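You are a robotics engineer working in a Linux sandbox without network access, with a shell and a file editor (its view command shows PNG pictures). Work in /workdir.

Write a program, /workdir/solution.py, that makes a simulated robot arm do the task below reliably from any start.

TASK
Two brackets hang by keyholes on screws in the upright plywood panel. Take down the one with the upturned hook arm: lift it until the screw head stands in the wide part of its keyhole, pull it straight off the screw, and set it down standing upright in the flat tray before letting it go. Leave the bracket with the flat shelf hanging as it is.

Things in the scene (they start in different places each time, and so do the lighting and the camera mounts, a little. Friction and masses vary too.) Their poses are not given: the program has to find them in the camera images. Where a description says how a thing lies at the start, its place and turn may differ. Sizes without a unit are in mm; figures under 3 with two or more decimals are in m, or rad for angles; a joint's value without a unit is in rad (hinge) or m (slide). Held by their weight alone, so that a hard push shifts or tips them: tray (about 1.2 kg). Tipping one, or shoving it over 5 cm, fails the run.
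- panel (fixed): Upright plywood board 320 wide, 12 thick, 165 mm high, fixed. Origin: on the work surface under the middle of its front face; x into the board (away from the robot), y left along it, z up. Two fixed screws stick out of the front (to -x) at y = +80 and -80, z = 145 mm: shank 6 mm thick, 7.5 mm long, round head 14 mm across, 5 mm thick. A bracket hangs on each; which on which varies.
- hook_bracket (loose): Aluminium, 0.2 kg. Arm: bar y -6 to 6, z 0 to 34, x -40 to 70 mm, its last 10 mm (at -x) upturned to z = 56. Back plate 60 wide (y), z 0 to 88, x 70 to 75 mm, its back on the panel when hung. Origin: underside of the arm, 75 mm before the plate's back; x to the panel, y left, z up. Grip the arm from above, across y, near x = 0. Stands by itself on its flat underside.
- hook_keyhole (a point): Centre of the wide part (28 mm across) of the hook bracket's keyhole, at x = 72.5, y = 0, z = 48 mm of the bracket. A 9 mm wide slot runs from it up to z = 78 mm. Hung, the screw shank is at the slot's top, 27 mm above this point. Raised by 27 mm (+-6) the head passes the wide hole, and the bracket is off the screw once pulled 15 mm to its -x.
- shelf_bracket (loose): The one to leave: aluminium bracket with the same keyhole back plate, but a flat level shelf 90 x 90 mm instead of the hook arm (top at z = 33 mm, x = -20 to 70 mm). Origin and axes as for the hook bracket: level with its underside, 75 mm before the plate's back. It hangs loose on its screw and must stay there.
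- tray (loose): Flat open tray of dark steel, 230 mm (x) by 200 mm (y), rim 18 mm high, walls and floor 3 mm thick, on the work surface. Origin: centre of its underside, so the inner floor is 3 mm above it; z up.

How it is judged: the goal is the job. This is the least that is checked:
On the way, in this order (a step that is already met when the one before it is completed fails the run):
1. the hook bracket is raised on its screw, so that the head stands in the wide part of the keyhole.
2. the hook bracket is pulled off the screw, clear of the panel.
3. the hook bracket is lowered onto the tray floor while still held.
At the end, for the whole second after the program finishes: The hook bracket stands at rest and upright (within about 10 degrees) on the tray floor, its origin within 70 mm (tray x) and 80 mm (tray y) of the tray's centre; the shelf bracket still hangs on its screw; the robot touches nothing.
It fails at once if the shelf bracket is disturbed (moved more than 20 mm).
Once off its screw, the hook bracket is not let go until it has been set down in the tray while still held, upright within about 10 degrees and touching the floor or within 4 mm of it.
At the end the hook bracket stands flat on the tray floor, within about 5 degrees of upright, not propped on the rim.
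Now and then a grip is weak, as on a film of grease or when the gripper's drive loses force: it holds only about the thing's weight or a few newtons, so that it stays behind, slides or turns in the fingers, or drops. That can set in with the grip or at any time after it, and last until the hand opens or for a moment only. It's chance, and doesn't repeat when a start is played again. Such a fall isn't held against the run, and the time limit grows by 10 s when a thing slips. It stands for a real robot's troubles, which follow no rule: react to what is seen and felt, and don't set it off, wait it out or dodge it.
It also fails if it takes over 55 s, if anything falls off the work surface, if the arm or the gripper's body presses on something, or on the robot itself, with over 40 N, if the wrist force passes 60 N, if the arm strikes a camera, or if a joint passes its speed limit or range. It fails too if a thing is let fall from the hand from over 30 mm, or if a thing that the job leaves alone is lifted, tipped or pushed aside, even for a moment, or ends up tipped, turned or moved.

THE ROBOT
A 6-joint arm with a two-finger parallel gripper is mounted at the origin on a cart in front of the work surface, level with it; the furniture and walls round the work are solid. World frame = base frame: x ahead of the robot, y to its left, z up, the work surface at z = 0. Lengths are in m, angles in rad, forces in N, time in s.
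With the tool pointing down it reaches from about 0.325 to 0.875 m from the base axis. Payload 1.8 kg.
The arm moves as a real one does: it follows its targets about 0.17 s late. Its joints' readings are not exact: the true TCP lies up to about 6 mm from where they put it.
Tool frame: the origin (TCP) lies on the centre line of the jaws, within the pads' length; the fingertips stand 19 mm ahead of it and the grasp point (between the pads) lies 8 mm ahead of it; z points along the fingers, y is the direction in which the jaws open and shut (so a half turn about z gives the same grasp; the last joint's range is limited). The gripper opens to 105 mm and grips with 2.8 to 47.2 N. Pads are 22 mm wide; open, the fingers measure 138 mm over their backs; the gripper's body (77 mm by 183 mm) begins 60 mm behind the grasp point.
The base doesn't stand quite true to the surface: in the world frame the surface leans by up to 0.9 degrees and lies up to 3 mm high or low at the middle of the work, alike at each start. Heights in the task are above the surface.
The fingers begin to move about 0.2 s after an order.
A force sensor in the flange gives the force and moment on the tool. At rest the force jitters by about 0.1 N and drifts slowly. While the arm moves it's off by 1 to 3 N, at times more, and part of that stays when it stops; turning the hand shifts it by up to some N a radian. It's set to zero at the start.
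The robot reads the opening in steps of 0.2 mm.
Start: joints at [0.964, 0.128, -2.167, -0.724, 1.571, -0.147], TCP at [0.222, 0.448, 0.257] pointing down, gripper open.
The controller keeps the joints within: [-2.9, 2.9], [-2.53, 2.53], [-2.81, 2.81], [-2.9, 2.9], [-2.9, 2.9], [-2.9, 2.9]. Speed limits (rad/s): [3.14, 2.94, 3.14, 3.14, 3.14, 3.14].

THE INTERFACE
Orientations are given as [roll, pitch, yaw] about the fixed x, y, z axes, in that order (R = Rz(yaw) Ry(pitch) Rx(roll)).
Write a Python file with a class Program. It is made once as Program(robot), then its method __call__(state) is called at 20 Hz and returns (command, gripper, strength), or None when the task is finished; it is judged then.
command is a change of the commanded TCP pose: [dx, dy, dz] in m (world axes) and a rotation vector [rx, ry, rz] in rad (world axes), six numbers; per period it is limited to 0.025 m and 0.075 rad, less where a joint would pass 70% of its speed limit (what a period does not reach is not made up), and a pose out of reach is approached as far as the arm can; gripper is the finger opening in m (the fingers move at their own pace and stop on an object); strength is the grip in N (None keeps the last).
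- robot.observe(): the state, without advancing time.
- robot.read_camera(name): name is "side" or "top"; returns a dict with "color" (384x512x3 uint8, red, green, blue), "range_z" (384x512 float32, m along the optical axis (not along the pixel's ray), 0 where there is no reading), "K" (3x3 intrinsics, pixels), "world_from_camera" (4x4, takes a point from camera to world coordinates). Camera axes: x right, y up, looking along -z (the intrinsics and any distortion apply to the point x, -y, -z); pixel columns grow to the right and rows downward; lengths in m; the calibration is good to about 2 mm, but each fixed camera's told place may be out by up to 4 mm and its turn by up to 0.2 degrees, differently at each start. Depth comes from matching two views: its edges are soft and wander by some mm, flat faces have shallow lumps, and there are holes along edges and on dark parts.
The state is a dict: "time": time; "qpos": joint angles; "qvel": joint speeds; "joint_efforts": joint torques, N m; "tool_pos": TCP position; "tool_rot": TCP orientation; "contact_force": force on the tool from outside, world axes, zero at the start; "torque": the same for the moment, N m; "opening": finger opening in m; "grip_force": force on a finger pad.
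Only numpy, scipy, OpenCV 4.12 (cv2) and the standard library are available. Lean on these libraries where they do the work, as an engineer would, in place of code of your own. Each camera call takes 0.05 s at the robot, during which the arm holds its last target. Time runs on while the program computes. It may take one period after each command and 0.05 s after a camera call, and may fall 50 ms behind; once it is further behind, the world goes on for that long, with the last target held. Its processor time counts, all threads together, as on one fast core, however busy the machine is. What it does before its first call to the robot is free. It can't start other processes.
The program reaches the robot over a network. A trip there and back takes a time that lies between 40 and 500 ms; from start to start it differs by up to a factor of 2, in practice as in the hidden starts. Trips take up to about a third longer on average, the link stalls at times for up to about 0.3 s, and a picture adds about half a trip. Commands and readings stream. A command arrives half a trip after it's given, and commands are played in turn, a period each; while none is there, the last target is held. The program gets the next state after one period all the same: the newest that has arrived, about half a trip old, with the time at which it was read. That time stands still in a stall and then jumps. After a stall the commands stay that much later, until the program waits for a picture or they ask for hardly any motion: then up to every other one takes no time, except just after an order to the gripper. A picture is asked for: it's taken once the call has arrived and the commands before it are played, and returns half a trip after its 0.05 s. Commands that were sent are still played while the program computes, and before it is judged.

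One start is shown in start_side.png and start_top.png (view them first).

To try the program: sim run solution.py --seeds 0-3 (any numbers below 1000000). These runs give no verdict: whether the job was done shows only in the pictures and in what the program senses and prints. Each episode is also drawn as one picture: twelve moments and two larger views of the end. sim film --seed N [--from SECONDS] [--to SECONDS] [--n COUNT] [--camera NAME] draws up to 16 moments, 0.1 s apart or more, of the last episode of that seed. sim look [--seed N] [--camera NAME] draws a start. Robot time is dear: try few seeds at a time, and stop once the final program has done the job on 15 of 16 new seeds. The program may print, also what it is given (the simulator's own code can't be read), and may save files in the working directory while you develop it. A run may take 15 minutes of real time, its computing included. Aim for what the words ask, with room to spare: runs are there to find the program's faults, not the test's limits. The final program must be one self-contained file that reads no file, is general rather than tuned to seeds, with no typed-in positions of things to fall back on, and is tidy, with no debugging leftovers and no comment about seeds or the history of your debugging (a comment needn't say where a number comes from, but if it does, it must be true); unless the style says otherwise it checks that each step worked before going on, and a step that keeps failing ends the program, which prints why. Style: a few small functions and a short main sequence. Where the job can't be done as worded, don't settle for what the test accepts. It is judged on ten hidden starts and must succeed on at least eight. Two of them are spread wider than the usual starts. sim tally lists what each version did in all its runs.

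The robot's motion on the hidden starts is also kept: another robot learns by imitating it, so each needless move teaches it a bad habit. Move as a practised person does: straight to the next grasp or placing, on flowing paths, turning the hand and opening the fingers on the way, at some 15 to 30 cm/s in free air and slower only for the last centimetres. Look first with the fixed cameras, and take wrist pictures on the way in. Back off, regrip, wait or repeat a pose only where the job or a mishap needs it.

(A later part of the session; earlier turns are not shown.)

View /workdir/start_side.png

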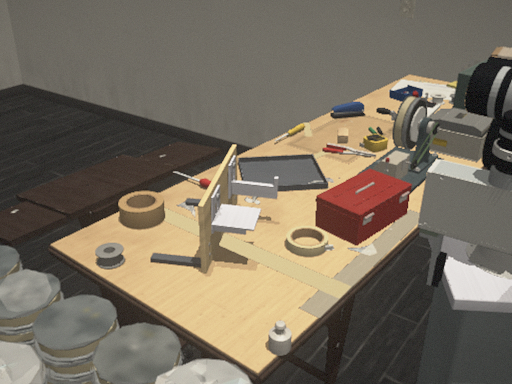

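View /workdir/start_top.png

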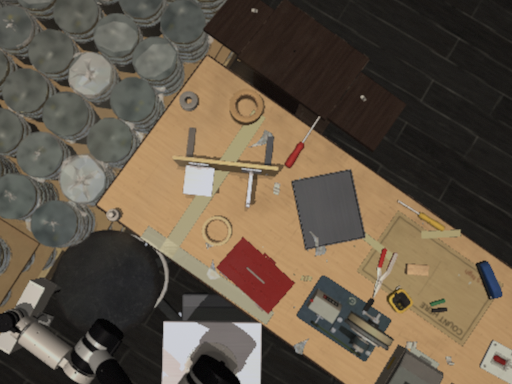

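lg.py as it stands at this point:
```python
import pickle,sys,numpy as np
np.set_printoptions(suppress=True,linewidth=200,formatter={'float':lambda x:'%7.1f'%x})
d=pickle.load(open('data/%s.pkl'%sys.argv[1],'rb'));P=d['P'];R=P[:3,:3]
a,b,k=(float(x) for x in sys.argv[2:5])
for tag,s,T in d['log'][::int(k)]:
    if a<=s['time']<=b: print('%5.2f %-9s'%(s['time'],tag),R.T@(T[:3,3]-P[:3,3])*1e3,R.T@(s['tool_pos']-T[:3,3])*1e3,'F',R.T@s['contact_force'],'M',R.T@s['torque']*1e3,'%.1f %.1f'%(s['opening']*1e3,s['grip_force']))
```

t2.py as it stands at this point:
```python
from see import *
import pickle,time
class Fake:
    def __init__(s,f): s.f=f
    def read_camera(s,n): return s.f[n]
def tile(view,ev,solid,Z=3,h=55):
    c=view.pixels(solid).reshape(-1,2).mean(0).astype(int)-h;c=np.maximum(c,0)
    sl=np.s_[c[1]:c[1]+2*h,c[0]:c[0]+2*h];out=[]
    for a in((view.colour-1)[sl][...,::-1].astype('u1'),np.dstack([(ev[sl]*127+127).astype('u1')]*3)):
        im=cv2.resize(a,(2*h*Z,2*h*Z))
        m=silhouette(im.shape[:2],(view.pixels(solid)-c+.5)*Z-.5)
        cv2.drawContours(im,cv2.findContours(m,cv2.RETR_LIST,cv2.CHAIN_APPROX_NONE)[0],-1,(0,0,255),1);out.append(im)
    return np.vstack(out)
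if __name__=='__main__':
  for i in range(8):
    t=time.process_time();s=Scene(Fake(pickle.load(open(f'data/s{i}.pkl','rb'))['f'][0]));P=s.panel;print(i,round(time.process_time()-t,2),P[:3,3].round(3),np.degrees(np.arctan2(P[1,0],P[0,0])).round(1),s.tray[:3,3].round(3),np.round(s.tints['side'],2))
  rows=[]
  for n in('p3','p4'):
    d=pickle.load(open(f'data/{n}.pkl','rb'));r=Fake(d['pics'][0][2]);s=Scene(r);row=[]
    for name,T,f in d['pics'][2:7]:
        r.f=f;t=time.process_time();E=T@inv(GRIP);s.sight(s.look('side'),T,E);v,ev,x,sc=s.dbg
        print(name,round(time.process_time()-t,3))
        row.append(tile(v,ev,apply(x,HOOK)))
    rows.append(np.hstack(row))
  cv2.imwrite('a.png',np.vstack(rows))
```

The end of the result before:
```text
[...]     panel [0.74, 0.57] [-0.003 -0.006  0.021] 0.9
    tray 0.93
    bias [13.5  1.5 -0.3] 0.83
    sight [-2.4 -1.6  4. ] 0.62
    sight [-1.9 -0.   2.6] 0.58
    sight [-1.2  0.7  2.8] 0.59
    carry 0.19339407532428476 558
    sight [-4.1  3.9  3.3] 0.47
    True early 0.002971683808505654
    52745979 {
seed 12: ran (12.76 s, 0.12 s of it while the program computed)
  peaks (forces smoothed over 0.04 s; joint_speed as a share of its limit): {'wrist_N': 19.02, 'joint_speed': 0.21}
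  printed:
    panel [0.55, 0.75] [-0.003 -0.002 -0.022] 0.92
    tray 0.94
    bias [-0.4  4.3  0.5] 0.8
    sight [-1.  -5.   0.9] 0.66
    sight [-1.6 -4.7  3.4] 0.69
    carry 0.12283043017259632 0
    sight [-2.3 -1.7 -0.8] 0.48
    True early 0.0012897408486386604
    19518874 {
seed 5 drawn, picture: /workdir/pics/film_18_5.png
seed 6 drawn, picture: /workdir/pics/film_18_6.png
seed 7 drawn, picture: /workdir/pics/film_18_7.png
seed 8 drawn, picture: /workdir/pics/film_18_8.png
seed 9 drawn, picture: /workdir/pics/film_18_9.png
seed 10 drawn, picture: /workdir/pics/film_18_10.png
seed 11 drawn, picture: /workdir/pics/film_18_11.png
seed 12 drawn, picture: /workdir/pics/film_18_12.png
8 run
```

```bash
cd /workdir; python3 lg.py q8 3 11.5 2; echo; python3 lg.py q6 3 14 3; sim film --seed 7 --from 3.3 --to 5.2 --n 12 --camera side
cat > t3.py <<'E'
from t2 import *
import sys
tiles=[]
for n in sys.argv[1:]:
    d=pickle.load(open(f'data/{n}.pkl','rb'));print(n);s=Scene(Fake({p[0]:p[3] for p in d['pics'][:2]}))
    v=s.first['side'];tiles.append(tile(v,s.metal_near(v,s.hook),apply(s.side_bias@s.hook,HOOK),Z=2,h=62))
    for cam,tag,st,f in d['pics'][2:-2]:
        if cam!='side':continue
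        T=pose(st["tool_pos"], Rotation.from_euler("xyz", st["tool_rot"]).as_rotvec())
        print(tag,apply(inv(s.hook@GRIP),T[:3,3]).round(4),end=' ');s.sight(View(f),T,T@inv(GRIP));v,ev,x,sc=s.dbg
        tiles.append(tile(v,ev,apply(x,HOOK),Z=2,h=62))
while len(tiles)%7:tiles.append(tiles[0]*0)
cv2.imwrite('a.png',np.vstack([np.hstack(tiles[i:i+7]) for i in range(0,len(tiles),7)]))
E
python3 t3.py q8 q9 q10 q11 q6
```

View /workdir/a.png

```text
 3.02 close     [  -69.8    80.0    95.8] [    4.9     1.2    20.7] F [   -2.7     5.2    -0.4] M [   -8.2     5.5   -49.3] 55.1 0.0
 3.12 close     [  -69.8    80.0    95.8] [    4.8     0.9    12.4] F [   -2.1     5.0    -0.3] M [   -2.6    24.7   -39.1] 55.1 0.0
 3.22 close     [  -69.8    80.0    95.8] [    3.0     0.8     6.3] F [   -2.2     5.6    -0.4] M [    4.8    28.6   -47.2] 55.1 0.0
 3.33 close     [  -69.8    80.0    95.8] [    1.8     0.6     3.1] F [   -1.5     5.1    -0.3] M [   -2.3    11.4   -53.9] 55.1 0.0
 3.42 close     [  -69.8    80.0    95.8] [    1.5     0.5     2.7] F [   -2.1     5.5     0.0] M [  -15.5     0.5   -51.0] 44.6 0.0
 3.52 close     [  -69.8    80.0    95.8] [    1.3     0.5     2.5] F [   -1.9     5.2    -0.1] M [   -7.8    -2.4   -58.9] 26.5 0.0
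 3.62 close     [  -69.8    80.0    95.8] [    1.0     0.5     2.1] F [   -3.2     3.9     3.0] M [ -230.9   252.3   -36.4] 11.9 44.9
 3.73 lift      [  -69.8    79.9    97.9] [    1.1     0.5    -0.0] F [   -4.6     3.6     5.6] M [ -260.0   432.4   -33.8] 11.9 44.9
 3.83 lift      [  -69.8    79.9   103.0] [    1.1     0.6    -5.3] F [   -1.1     5.8     4.1] M [   65.6   -34.5    70.4] 11.9 45.0
 3.92 lift      [  -69.8    79.9   108.7] [    1.0     0.6   -11.1] F [   -1.4     6.1     3.9] M [   83.1   -86.7    70.4] 11.9 45.0
 4.03 lift      [  -69.8    79.9   114.3] [    1.0     0.7   -16.7] F [   -1.4     5.9     4.1] M [   79.0   -87.7    79.7] 11.9 45.0
 4.12 lift      [  -69.8    79.9   118.9] [   -0.1     0.7   -21.0] F [    1.1     6.0     0.1] M [   72.5  -482.9     0.9] 11.9 45.0
 4.22 lift      [  -69.8    79.9   121.7] [   -1.6     0.7   -19.9] F [   -2.1     5.6    -2.2] M [  -22.0    59.1   -68.3] 11.9 45.0
 4.32 lift      [  -69.8    79.9   122.8] [   -1.7     0.8   -14.3] F [   -1.9     5.3    -2.4] M [  -16.8    86.1   -43.6] 11.9 45.0
 4.42 lift      [  -69.8    79.9   122.8] [   -1.9     0.5    -7.3] F [   -2.2     5.3    -2.3] M [  -16.5    61.8   -55.7] 11.9 45.0
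 4.77 rehang    [  -69.8    79.9   119.5] [   -1.0     0.1     3.1] F [   -3.8     5.7    -2.2] M [  -14.8   283.6   -31.9] 11.9 45.0
 4.87 rehang    [  -69.8    79.9   114.6] [   -0.9     0.1     7.9] F [   -5.8     5.1    -2.4] M [  -78.6   540.9   -15.7] 11.9 45.0
 4.97 rehang    [  -69.8    79.9   109.7] [   -0.9     0.1    12.8] F [   -5.7     5.3    -2.7] M [  -88.6   591.3     6.7] 11.9 45.0
 5.07 rehang    [  -69.8    79.9   104.8] [   -0.4     0.1    17.0] F [  -12.5     3.9     0.0] M [ -213.2  1308.8    58.3] 11.9 45.0
 5.17 rehang    [  -69.8    79.9   100.0] [    0.6     0.1    18.2] F [  -12.3     5.7     0.4] M [   90.0  1225.2   207.8] 11.9 45.0
 5.27 rehang    [  -69.8    79.9    96.4] [    1.2     0.0    16.9] F [  -12.3     6.2     0.6] M [  116.1  1197.8   230.6] 11.9 45.0
 5.37 rehang    [  -69.8    79.9    95.8] [    1.4    -0.1    12.4] F [  -19.6     5.4     1.9] M [   72.0  2451.7   374.7] 11.9 45.0
 5.47 rehang    [  -69.8    79.9    95.8] [    1.4    -0.1     7.5] F [  -22.1     5.7     2.5] M [   58.5  3120.5   377.6] 11.9 45.0
 5.56 rehang    [  -69.8    79.9    95.8] [    1.4    -0.2     4.3] F [  -25.0     5.7     6.6] M [   36.9  3496.3   365.1] 11.9 45.0
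 5.67 rehang    [  -69.8    79.9    95.8] [    1.9    -0.2     4.0] F [   -4.0     5.3    -2.3] M [   -1.1   112.1   -40.6] 12.5 0.0
 5.77 close     [  -69.8    79.9    95.8] [    3.2    -0.2     5.2] F [   -2.3     4.7    -0.9] M [  -62.0    15.7   -46.8] 26.5 0.0
 5.86 close     [  -69.8    79.9    95.8] [    3.3    -0.2     4.8] F [   -1.8     5.2    -0.2] M [  -12.1    27.4   -58.7] 43.4 0.0
 5.97 close     [  -69.8    79.9    95.8] [    3.2    -0.2     3.7] F [   -2.0     4.9    -0.1] M [  -14.6    23.1   -59.4] 53.9 0.0
 6.07 close     [  -69.8    79.9    95.8] [    3.0    -0.2     3.0] F [   -2.4     5.1    -0.2] M [   -6.4    13.9   -51.5] 54.1 0.0
 6.17 close     [  -69.8    79.9    95.8] [    2.4    -0.2     2.3] F [   -1.5     5.3    -0.1] M [   -9.2    19.3   -49.9] 40.2 0.0
 6.27 close     [  -69.8    79.9    95.8] [    1.4    -0.2     1.6] F [   -2.2     5.3    -0.0] M [  -21.7    27.1   -53.7] 21.9 0.0
 6.37 close     [  -69.8    79.9    95.8] [    1.1    -0.2     1.4] F [   -1.7     5.8     0.5] M [   27.0    33.0    -4.9] 11.9 44.9
 6.47 lift      [  -69.8    79.9    97.9] [    1.0    -0.2    -0.6] F [   -0.5     5.9     0.6] M [   34.5  -153.6    -8.2] 11.9 44.9
 6.57 lift      [  -69.8    79.9   103.0] [    1.0    -0.2    -5.8] F [    0.4     5.8     0.2] M [   83.6  -272.1     7.0] 11.9 44.9
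 6.67 lift      [  -69.8    79.9   108.7] [    1.0    -0.2   -11.4] F [    0.6     6.0     0.5] M [  102.7  -316.3    -1.3] 11.9 44.9
 6.77 lift      [  -69.8    79.9   114.3] [    0.8    -0.2   -16.8] F [    4.2     6.1    -0.7] M [   51.1  -782.0   -13.7] 11.9 44.9
 6.87 lift      [  -69.8    79.9   118.9] [   -0.3    -0.2   -18.3] F [    8.9     6.2    -4.9] M [  110.1 -1159.9    -4.2] 11.9 45.0
 6.97 lift      [  -69.8    79.9   121.7] [   -0.5    -0.1   -15.1] F [    9.3     6.4    -4.3] M [   97.5 -1331.0   -28.2] 11.9 45.0
 7.07 lift      [  -69.8    80.0   122.8] [   -1.0    -0.1   -10.9] F [   10.7     6.2    -5.3] M [   86.0 -1505.3   -57.8] 11.9 45.0
 7.17 lift      [  -69.8    80.0   122.8] [   -1.5    -0.1    -6.6] F [   11.8     5.6    -4.6] M [  -31.4 -1705.5  -118.8] 11.9 45.0
 7.49 rehang    [  -69.8    80.0   121.8] [   -3.2    -0.0    -1.9] F [   -2.3     5.5    -1.8] M [  -14.0    84.5   -56.9] 11.9 45.0
 7.59 rehang    [  -69.8    80.0   117.0] [   -1.6    -0.1     4.5] F [   -1.7     5.3    -1.8] M [   -0.1    38.3   -59.0] 11.9 45.0
 7.69 rehang    [  -69.8    80.0   112.1] [   -0.7    -0.1    10.3] F [   -2.0     5.3    -2.2] M [  -14.5    42.1   -60.5] 11.9 45.0
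 7.79 rehang    [  -69.8    80.0   107.3] [   -0.6    -0.0    15.1] F [   -2.1     5.8    -2.0] M [   -1.0    82.2   -54.0] 11.9 45.0
 7.88 rehang    [  -69.8    80.0   102.4] [    0.9    -0.1    19.0] F [   -1.7     5.4    -1.7] M [   -4.4    47.7   -52.0] 11.9 45.0
 7.99 rehang    [  -69.8    80.0    97.8] [    1.4    -0.2    17.4] F [   -4.5     5.6    -1.0] M [   -1.8   591.5    30.2] 11.9 45.0
 8.09 rehang    [  -69.8    80.0    95.8] [    1.5    -0.2    12.9] F [   -9.2     5.5    -0.1] M [    9.1  1380.1   132.2] 11.9 45.0
 8.19 rehang    [  -69.8    80.0    95.8] [    1.6    -0.3     7.4] F [  -13.7     4.3     1.0] M [  -30.4  2077.6   209.7] 11.9 45.0
 8.29 rehang    [  -69.8    80.0    95.8] [    1.6    -0.3     3.1] F [  -15.3     4.9     2.4] M [  -41.1  2440.5   239.4] 11.9 45.0
 8.39 rehang    [  -69.8    80.0    95.8] [    1.5    -0.4     1.9] F [  -32.1     1.9    20.2] M [ -556.6  4686.0   252.0] 11.9 45.0
 8.48 rehang    [  -69.8    80.0    95.8] [    2.4    -0.3     2.3] F [   -1.8     6.4    -0.6] M [   50.4    -8.5   -62.7] 17.1 0.0
 8.59 close     [  -69.8    80.0    95.8] [    2.4    -0.4     2.1] F [   -2.1     5.6    -0.6] M [    4.4    15.4   -59.1] 35.6 0.0
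 8.68 close     [  -69.8    80.0    95.8] [    2.5    -0.4     2.1] F [   -2.1     5.5     0.1] M [  -20.7    27.7   -64.8] 50.9 0.0
 8.79 close     [  -69.8    80.0    95.8] [    2.5    -0.4     2.1] F [   -1.9     5.3    -0.0] M [  -11.9    21.4   -61.1] 54.5 0.0
 8.89 close     [  -69.8    80.0    95.8] [    2.4     0.3     2.1] F [   -1.6     5.6    -0.2] M [   -9.3   -14.0   -32.0] 48.4 0.0
 8.98 close     [  -69.8    80.0    95.8] [    1.4     0.6     1.6] F [   -1.7     5.8    -0.1] M [  -16.2    16.5   -81.0] 32.8 0.0
 9.09 close     [  -69.8    80.0    95.8] [    0.8     0.6     1.2] F [   -2.3     3.3     1.0] M [ -324.8   130.7   -95.6] 12.3 0.7
 9.19 lift      [  -69.8    80.0    96.4] [    0.8     0.7     0.6] F [   -0.2     5.9    -0.2] M [   49.8  -207.5   -19.6] 11.9 45.0
 9.29 lift      [  -69.8    80.0   100.2] [    0.8     0.7    -3.2] F [   -0.2     5.8     0.3] M [   48.8  -201.0    -7.5] 11.9 45.0
 9.39 lift      [  -69.8    80.0   105.9] [    0.8     0.7    -8.8] F [   -0.4     5.6     0.4] M [   36.9  -207.0   -11.0] 11.9 45.0
 9.49 lift      [  -69.8    80.0   111.5] [    0.8     0.7   -14.4] F [   -0.4     6.2    -0.0] M [   53.0  -212.1    -3.2] 11.9 45.0
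 9.55 lift      [  -69.8    80.0   116.8] [    0.5     0.7   -19.3] F [    2.5     6.2    -2.3] M [   11.7  -520.4   -49.4] 11.9 45.0
 9.68 lift      [  -69.8    80.0   120.5] [   -0.2     0.7   -16.9] F [    7.8     5.6    -3.5] M [   -5.5 -1184.0   -39.8] 11.9 45.0
 9.79 lift      [  -69.8    80.0   122.5] [   -0.4     0.8   -12.4] F [   11.0     4.9    -3.9] M [  -64.7 -1537.8   -57.9] 11.9 45.0
 9.89 lift      [  -69.8    80.0   122.8] [   -1.0     0.9    -8.2] F [   12.1     5.3    -5.0] M [  -13.8 -1718.9   -86.5] 11.9 45.0
 9.99 pull      [  -70.1    80.0   122.8] [   -2.1     1.0    -5.6] F [   -2.1     5.6    -2.4] M [   16.4    85.4   -71.6] 11.9 45.0
10.32 pull      [  -71.7    80.0   122.8] [    0.2     1.0    -1.1] F [   -1.6     5.4    -2.6] M [  -13.9    47.8   -58.8] 11.9 45.0
10.41 pull      [  -74.7    80.0   122.8] [    3.9     1.0    -0.4] F [   -1.8     5.5    -2.5] M [   -3.8    25.3   -51.8] 11.9 45.0
10.52 pull      [  -79.1    80.0   122.8] [    8.5     1.0     0.3] F [   -2.0     5.3    -2.3] M [  -13.2    72.4   -50.1] 11.9 45.0
10.62 pull      [  -84.1    80.0   122.8] [   13.9     1.0     1.6] F [   -1.3     5.3    -2.1] M [   -9.5    30.4   -64.4] 11.9 45.0
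10.72 pull      [  -88.5    80.0   122.8] [   14.9     1.0     1.5] F [   -1.5     5.1    -2.2] M [  -23.5    45.7   -53.3] 11.9 45.0
10.82 pull      [  -92.1    80.0   122.8] [   13.2     1.1     1.2] F [   -1.9     5.5    -2.4] M [  -17.7    63.1   -58.9] 11.9 45.0
10.92 pull      [  -95.1    80.0   122.8] [   11.0     1.1     1.1] F [   -2.1     5.5    -2.2] M [   -5.6    71.4   -53.7] 11.9 45.0
11.02 pull      [  -97.3    80.0   122.8] [    8.9     1.2     1.1] F [   -1.4     6.2    -2.1] M [   -1.7    87.2   -71.8] 11.9 45.0
11.02 pull      [  -98.8    80.0   122.8] [   10.5     1.2     1.1] F [   -1.4     6.2    -2.1] M [   -1.7    87.2   -71.8] 11.9 45.0
11.02 pull      [  -99.7    80.0   122.8] [   11.3     1.2     1.1] F [   -1.4     6.2    -2.1] M [   -1.7    87.2   -71.8] 11.9 45.0
11.32 carry     [  -99.8    80.0   125.2] [    4.3     1.3    -1.3] F [   -1.4     5.4    -2.3] M [  -10.9    60.3   -62.2] 11.9 45.0

 3.12 close     [  -69.8    80.0    95.8] [   -4.0     1.7    30.0] F [    2.9    -3.7     0.5] M [ -154.3   -63.5   148.9] 55.1 0.0
 3.27 close     [  -69.8    80.0    95.8] [   -1.8     0.6    14.2] F [    2.4    -4.2     0.3] M [ -155.0   -59.1   159.6] 55.1 0.0
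 3.42 close     [  -69.8    80.0    95.8] [   -1.4     0.5     4.2] F [    2.5    -3.6     0.5] M [ -133.0   -73.9   163.1] 55.1 0.0
 3.57 close     [  -69.8    80.0    95.8] [   -1.3     0.5     1.1] F [    2.6    -4.0     0.3] M [ -148.1   -75.4   177.5] 51.9 0.0
 3.72 close     [  -69.8    80.0    95.8] [    0.1     0.5     1.9] F [    2.3    -3.8     0.0] M [ -141.9   -53.0   141.1] 26.5 0.0
 3.87 close     [  -69.8    80.0    95.8] [    0.3     0.6     1.6] F [    1.6    -3.9     1.8] M [ -161.4    11.0   166.2] 11.9 44.7
 4.02 lift      [  -69.8    80.0   100.2] [    0.3     0.6    -3.0] F [   -0.6    -4.3     5.6] M [ -178.8   411.4   193.9] 11.9 44.7
 4.17 lift      [  -69.8    80.0   108.7] [    0.3     0.6   -11.4] F [   -1.5    -4.1     6.3] M [ -192.6   489.4   199.6] 11.9 44.7
 4.32 lift      [  -69.8    80.0   116.8] [    0.3     0.6   -19.5] F [   -0.2    -4.4     4.1] M [ -161.1   341.1   198.1] 11.9 44.7
 4.46 lift      [  -69.8    80.0   121.7] [   -0.4     0.6   -20.9] F [    5.9    -3.7    -3.6] M [ -135.0  -379.1   143.3] 11.9 44.7
 4.62 lift      [  -69.8    80.0   122.8] [    0.2     0.7    -9.9] F [    2.6    -3.9    -1.7] M [ -123.1   -28.4   157.2] 11.9 44.7
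 4.97 pull      [  -70.8    80.0   122.8] [    1.3     0.8     0.8] F [    2.7    -3.6    -1.8] M [ -126.5    -3.2   166.0] 11.9 44.7
 5.12 pull      [  -74.7    80.0   122.8] [    5.1     0.3     0.5] F [    2.6    -3.8    -1.9] M [ -127.9   -24.9   155.8] 11.9 44.7
 5.26 pull      [  -81.7    80.0   122.8] [   12.2     0.0     1.0] F [    2.8    -3.8    -2.4] M [ -134.3    -4.5   152.9] 11.9 44.7
 5.42 pull      [  -88.5    80.0   122.8] [   16.0    -0.0     1.7] F [    2.9    -4.0    -2.2] M [ -119.3   -17.2   161.8] 11.9 44.7
 5.57 pull      [  -93.7    80.0   122.8] [   13.4    -0.2     1.2] F [    3.1    -4.5    -1.6] M [ -156.2   -11.9   167.5] 11.9 44.7
 5.72 pull      [  -97.3    80.0   122.8] [   10.1    -0.3     1.2] F [    2.8    -3.6    -1.4] M [ -124.4    -6.5   163.3] 11.9 44.7
 5.87 pull      [  -99.3    80.0   122.8] [    6.7    -0.4     1.0] F [    3.1    -3.8    -2.0] M [ -128.4   -16.4   168.4] 11.9 44.7
 6.01 carry     [  -99.8    80.0   125.5] [    3.6    -0.4    -1.7] F [    2.8    -3.7    -2.1] M [ -130.3   -17.7   156.7] 11.9 44.7
 6.35 carry     [  -99.8    78.8   141.2] [    0.5     0.7   -17.4] F [    3.1    -3.6    -2.0] M [ -131.1   -21.1   150.7] 11.9 44.7
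 6.51 carry     [  -99.8    68.6   170.3] [    0.8    10.9   -42.2] F [    2.9    -3.3    -2.4] M [ -132.7   -45.0   152.2] 11.9 44.7
 6.65 carry     [  -99.8    34.8   191.5] [   -3.9    44.8   -52.7] F [    1.5    -4.1    -3.9] M [ -112.5    39.3   146.0] 11.9 44.7
 6.80 carry     [  -99.8    -6.2   194.2] [   -4.0    77.4   -28.6] F [    3.1    -2.3    -1.1] M [    6.0   -31.3   172.1] 11.9 44.7
 6.94 carry     [  -99.8   -47.4   194.2] [   -2.1    90.6    -5.5] F [    3.0    -2.3     0.2] M [  -67.1   -30.5   155.8] 11.9 44.7
 7.10 carry     [  -99.8   -88.6   194.2] [   -2.0    90.3     0.2] F [    2.0    -3.1    -1.1] M [ -123.9    -4.9   167.1] 11.9 44.7
 7.25 carry     [  -99.8  -129.8   194.2] [   -2.0    90.6     1.1] F [    2.5    -3.5    -2.9] M [ -106.4   -21.4   136.9] 11.9 44.7
 7.40 carry     [  -99.8  -170.9   194.2] [   -1.1    90.7     4.7] F [    3.2    -2.9    -0.5] M [ -120.8   -41.8   145.7] 11.9 44.7
 7.55 carry     [  -99.8  -212.1   194.2] [   -0.7    91.0     5.1] F [    2.3    -4.2    -2.4] M [ -126.8   -35.2   157.7] 11.9 44.7
 7.70 carry     [  -99.0  -252.1   189.3] [   -1.1    90.2     9.8] F [    3.1    -3.0    -1.0] M [ -112.5   -17.5   155.5] 11.9 44.7
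 7.86 carry     [  -95.8  -280.1   171.0] [   -3.5    75.1    28.1] F [    2.9    -3.4    -1.8] M [ -115.9   -30.1   146.1] 11.9 44.7
 8.00 carry     [  -92.0  -293.4   148.5] [   -5.7    51.7    46.3] F [    3.3    -4.7    -1.2] M [ -191.8   -56.6   171.4] 11.9 44.7
 8.15 carry     [  -88.9  -299.0   130.7] [   -7.6    29.6    45.4] F [    2.2    -4.2    -0.9] M [ -180.0   -30.8   149.0] 11.9 44.7
 8.30 carry     [  -87.1  -301.2   119.9] [   -6.3    16.9    33.8] F [    2.3    -4.5    -2.8] M [ -167.5   -49.0   142.3] 11.9 44.7
 8.46 down      [  -86.4  -301.9   114.8] [   -3.7    10.5    19.7] F [    2.1    -3.7    -1.7] M [ -114.8   -32.3   136.7] 11.9 44.7
 8.79 down      [  -86.4  -302.0   102.1] [   -0.1     2.0    15.4] F [    2.8    -3.5    -1.7] M [ -144.8   -26.9   158.2] 11.9 44.7
 8.93 down      [  -86.3  -302.1    80.8] [    0.7     0.7    36.1] F [    2.6    -3.7    -1.3] M [ -130.3   -42.6   157.0] 11.9 44.7
 9.08 down      [  -86.3  -302.3    60.8] [    1.9    -0.3    45.8] F [    3.2    -3.7    -0.7] M [ -146.7   -42.2   176.0] 11.9 44.7
 9.24 down      [  -86.3  -302.4    47.4] [    1.9    -0.5    36.6] F [    2.8    -4.8    -2.1] M [ -159.1   -40.8   158.7] 11.9 44.7
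 9.39 down      [  -86.2  -302.5    41.0] [    1.1    -0.0    22.1] F [    3.3    -4.3    -2.7] M [ -129.3   -46.9   163.3] 11.9 44.7
 9.54 down      [  -86.2  -302.5    38.5] [    0.0     0.6    10.1] F [    2.5    -3.7    -2.0] M [ -134.2   -35.2   157.9] 11.9 44.7
 9.69 down      [  -86.2  -302.5    35.9] [   -0.4     0.9     6.1] F [    2.5    -3.8    -2.0] M [ -122.2   -13.5   153.7] 11.9 44.7
 9.81 down      [  -86.2  -302.5    33.2] [   -0.4     0.8     6.9] F [    2.8    -3.7    -1.3] M [ -122.1   -50.5   158.1] 11.9 44.7
 9.98 down      [  -86.2  -302.6    30.6] [   -0.0     0.6     6.8] F [    2.6    -3.8    -2.1] M [ -135.2   -39.9   156.9] 11.9 44.7
10.14 down      [  -86.2  -302.6    28.0] [    0.2     0.4     6.7] F [    2.8    -3.7    -1.6] M [ -134.6   -33.0   148.3] 11.9 44.7
10.30 down      [  -86.2  -302.6    25.3] [    0.2     0.4     6.5] F [    2.8    -4.1    -1.6] M [ -137.7   -31.3   160.4] 11.9 44.7
10.44 release   [  -86.2  -302.6    23.6] [    1.2    -0.2     6.9] F [    1.4    -3.2     6.8] M [  205.6  -128.5   165.1] 11.9 44.8
10.48 release   [  -86.2  -302.6    23.6] [    1.7    -0.6     6.9] F [    1.1    -2.3    10.3] M [  279.7    36.4   158.9] 11.9 44.8
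10.74 release   [  -86.2  -302.6    23.6] [    4.1    -2.3     6.7] F [   -1.6    -1.4    24.0] M [  564.8   911.2   144.6] 11.9 45.0
10.88 release   [  -86.2  -302.6    24.8] [    3.2    -1.7     3.1] F [    3.2    -4.3     1.2] M [ -185.2  -111.9   154.3] 27.9 0.0
11.04 release   [  -86.2  -302.5    37.6] [    2.7    -1.4   -11.1] F [    2.5    -3.9     1.1] M [ -135.3   -80.2   163.2] 52.5 0.0
11.18 release   [  -86.3  -302.3    63.3] [    2.0    -1.1   -37.7] F [    3.1    -4.2     0.2] M [ -134.4   -86.9   163.0] 54.9 0.0
11.34 release   [  -86.3  -302.1    86.4] [   -0.7     0.6   -59.5] F [    2.7    -3.6    -0.6] M [ -126.9   -66.5   158.3] 55.1 0.0
11.49 release   [  -86.4  -302.0   102.5] [   -0.1     0.2   -53.3] F [    2.8    -4.0     0.8] M [ -118.6  -103.1   154.6] 55.1 0.0
11.64 release   [  -86.4  -301.9   111.5] [    1.2    -0.6   -35.1] F [    2.9    -4.2     0.6] M [ -132.0   -92.3   172.7] 55.1 0.0
11.78 release   [  -86.4  -301.9   113.6] [    1.1    -0.4   -18.5] F [    3.1    -4.0     0.7] M [ -122.7   -97.7   161.6] 55.1 0.0
picture: /workdir/pics/part_0_7.png
q8
panel [0.78, 0.57] [-0.003 -0.001  0.005] 0.81
tray 0.92
bias [-1.7 10.4  0.3] 0.3
lift [-0.0006  0.     -0.0264] sight [-1.3 -4.2  3.5] 0.17
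sight [-1.3 -4.5  3.3] 0.17
lift [-0.0025  0.     -0.0233] sight [ 0.  -1.9  1.1] 0.16
sight [ 0.1 -1.8  0.9] 0.15
lift [-0.0024 -0.001  -0.0244] sight [-0.2 -2.   1.4] 0.15
sight [-0.  -2.1  1.2] 0.15
pull [-0.0284 -0.0013 -0.0288] sight [-0.2 -0.6  1.9] 0.15
sight [-0.  -0.6  2.3] 0.15
carry [-0.049   0.4224 -0.0254] sight [-3.3  2.7  1.4] 0.15
sight [-2.7  2.3  1.2] 0.14
q9
panel [0.75, 0.56] [-0.004 -0.002 -0.024] 0.75
tray 0.93
bias [-4.2 -3.   0.6] 0.38
lift [-0.0017  0.0012 -0.0233] sight [-1.  -4.1  0. ] 0.3
sight [-1.3 -4.1  0.2] 0.3
pull [-0.0283 -0.0006 -0.0288] sight [-0.5 -3.2 -0.8] 0.32
carry [ 0.0657  0.5318 -0.0245] sight [-0.3 -0.8  2.3] 0.54
q10
panel [0.8, 0.59] [ 0.001 -0.     0.007] 0.89
tray 0.95
bias [-0.6 -1.  -0.3] 0.55
lift [-0.0008  0.0005 -0.0225] sight [-2.4 -4.4  3.3] 0.47
lift [-0.0029  0.0008 -0.0221] sight [-0.3 -2.9  2.8] 0.47
lift [-0.0021 -0.0005 -0.0231] sight [ 0.3 -2.9  1.5] 0.47
pull [-0.028   0.0034 -0.0288] sight [ 0.2 -2.   1.3] 0.44
carry [-0.0481  0.4652 -0.0245] sight [-0.6 -1.   1.6] 0.46
q11
panel [0.74, 0.57] [-0.003 -0.006  0.021] 0.9
tray 0.93
bias [13.5  1.5 -0.3] 0.83
lift [-0.0024 -0.0002 -0.0231] sight [-2.4 -1.6  4. ] 0.62
lift [-0.002   0.0001 -0.023 ] sight [-1.9 -0.   2.6] 0.58
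pull [-0.0283 -0.004  -0.0288] sight [-1.2  0.7  2.8] 0.59
carry [ 0.0316  0.3933 -0.0246] sight [-4.1  3.9  3.3] 0.47
q6
panel [0.75, 0.54] [ 0.001 -0.006 -0.021] 0.85
tray 0.93
bias [-2.3  0.7  0.4] 0.83
lift [ 0.0014 -0.0008 -0.0277] sight [-0.5 -1.5 -0.2] 0.58
pull [-0.0281  0.0005 -0.0288] sight [ 0.5 -0.2  0.8] 0.54
carry [-0.0163  0.3777 -0.026 ] sight [-3.9  6.4 -1.5] 0.45
```

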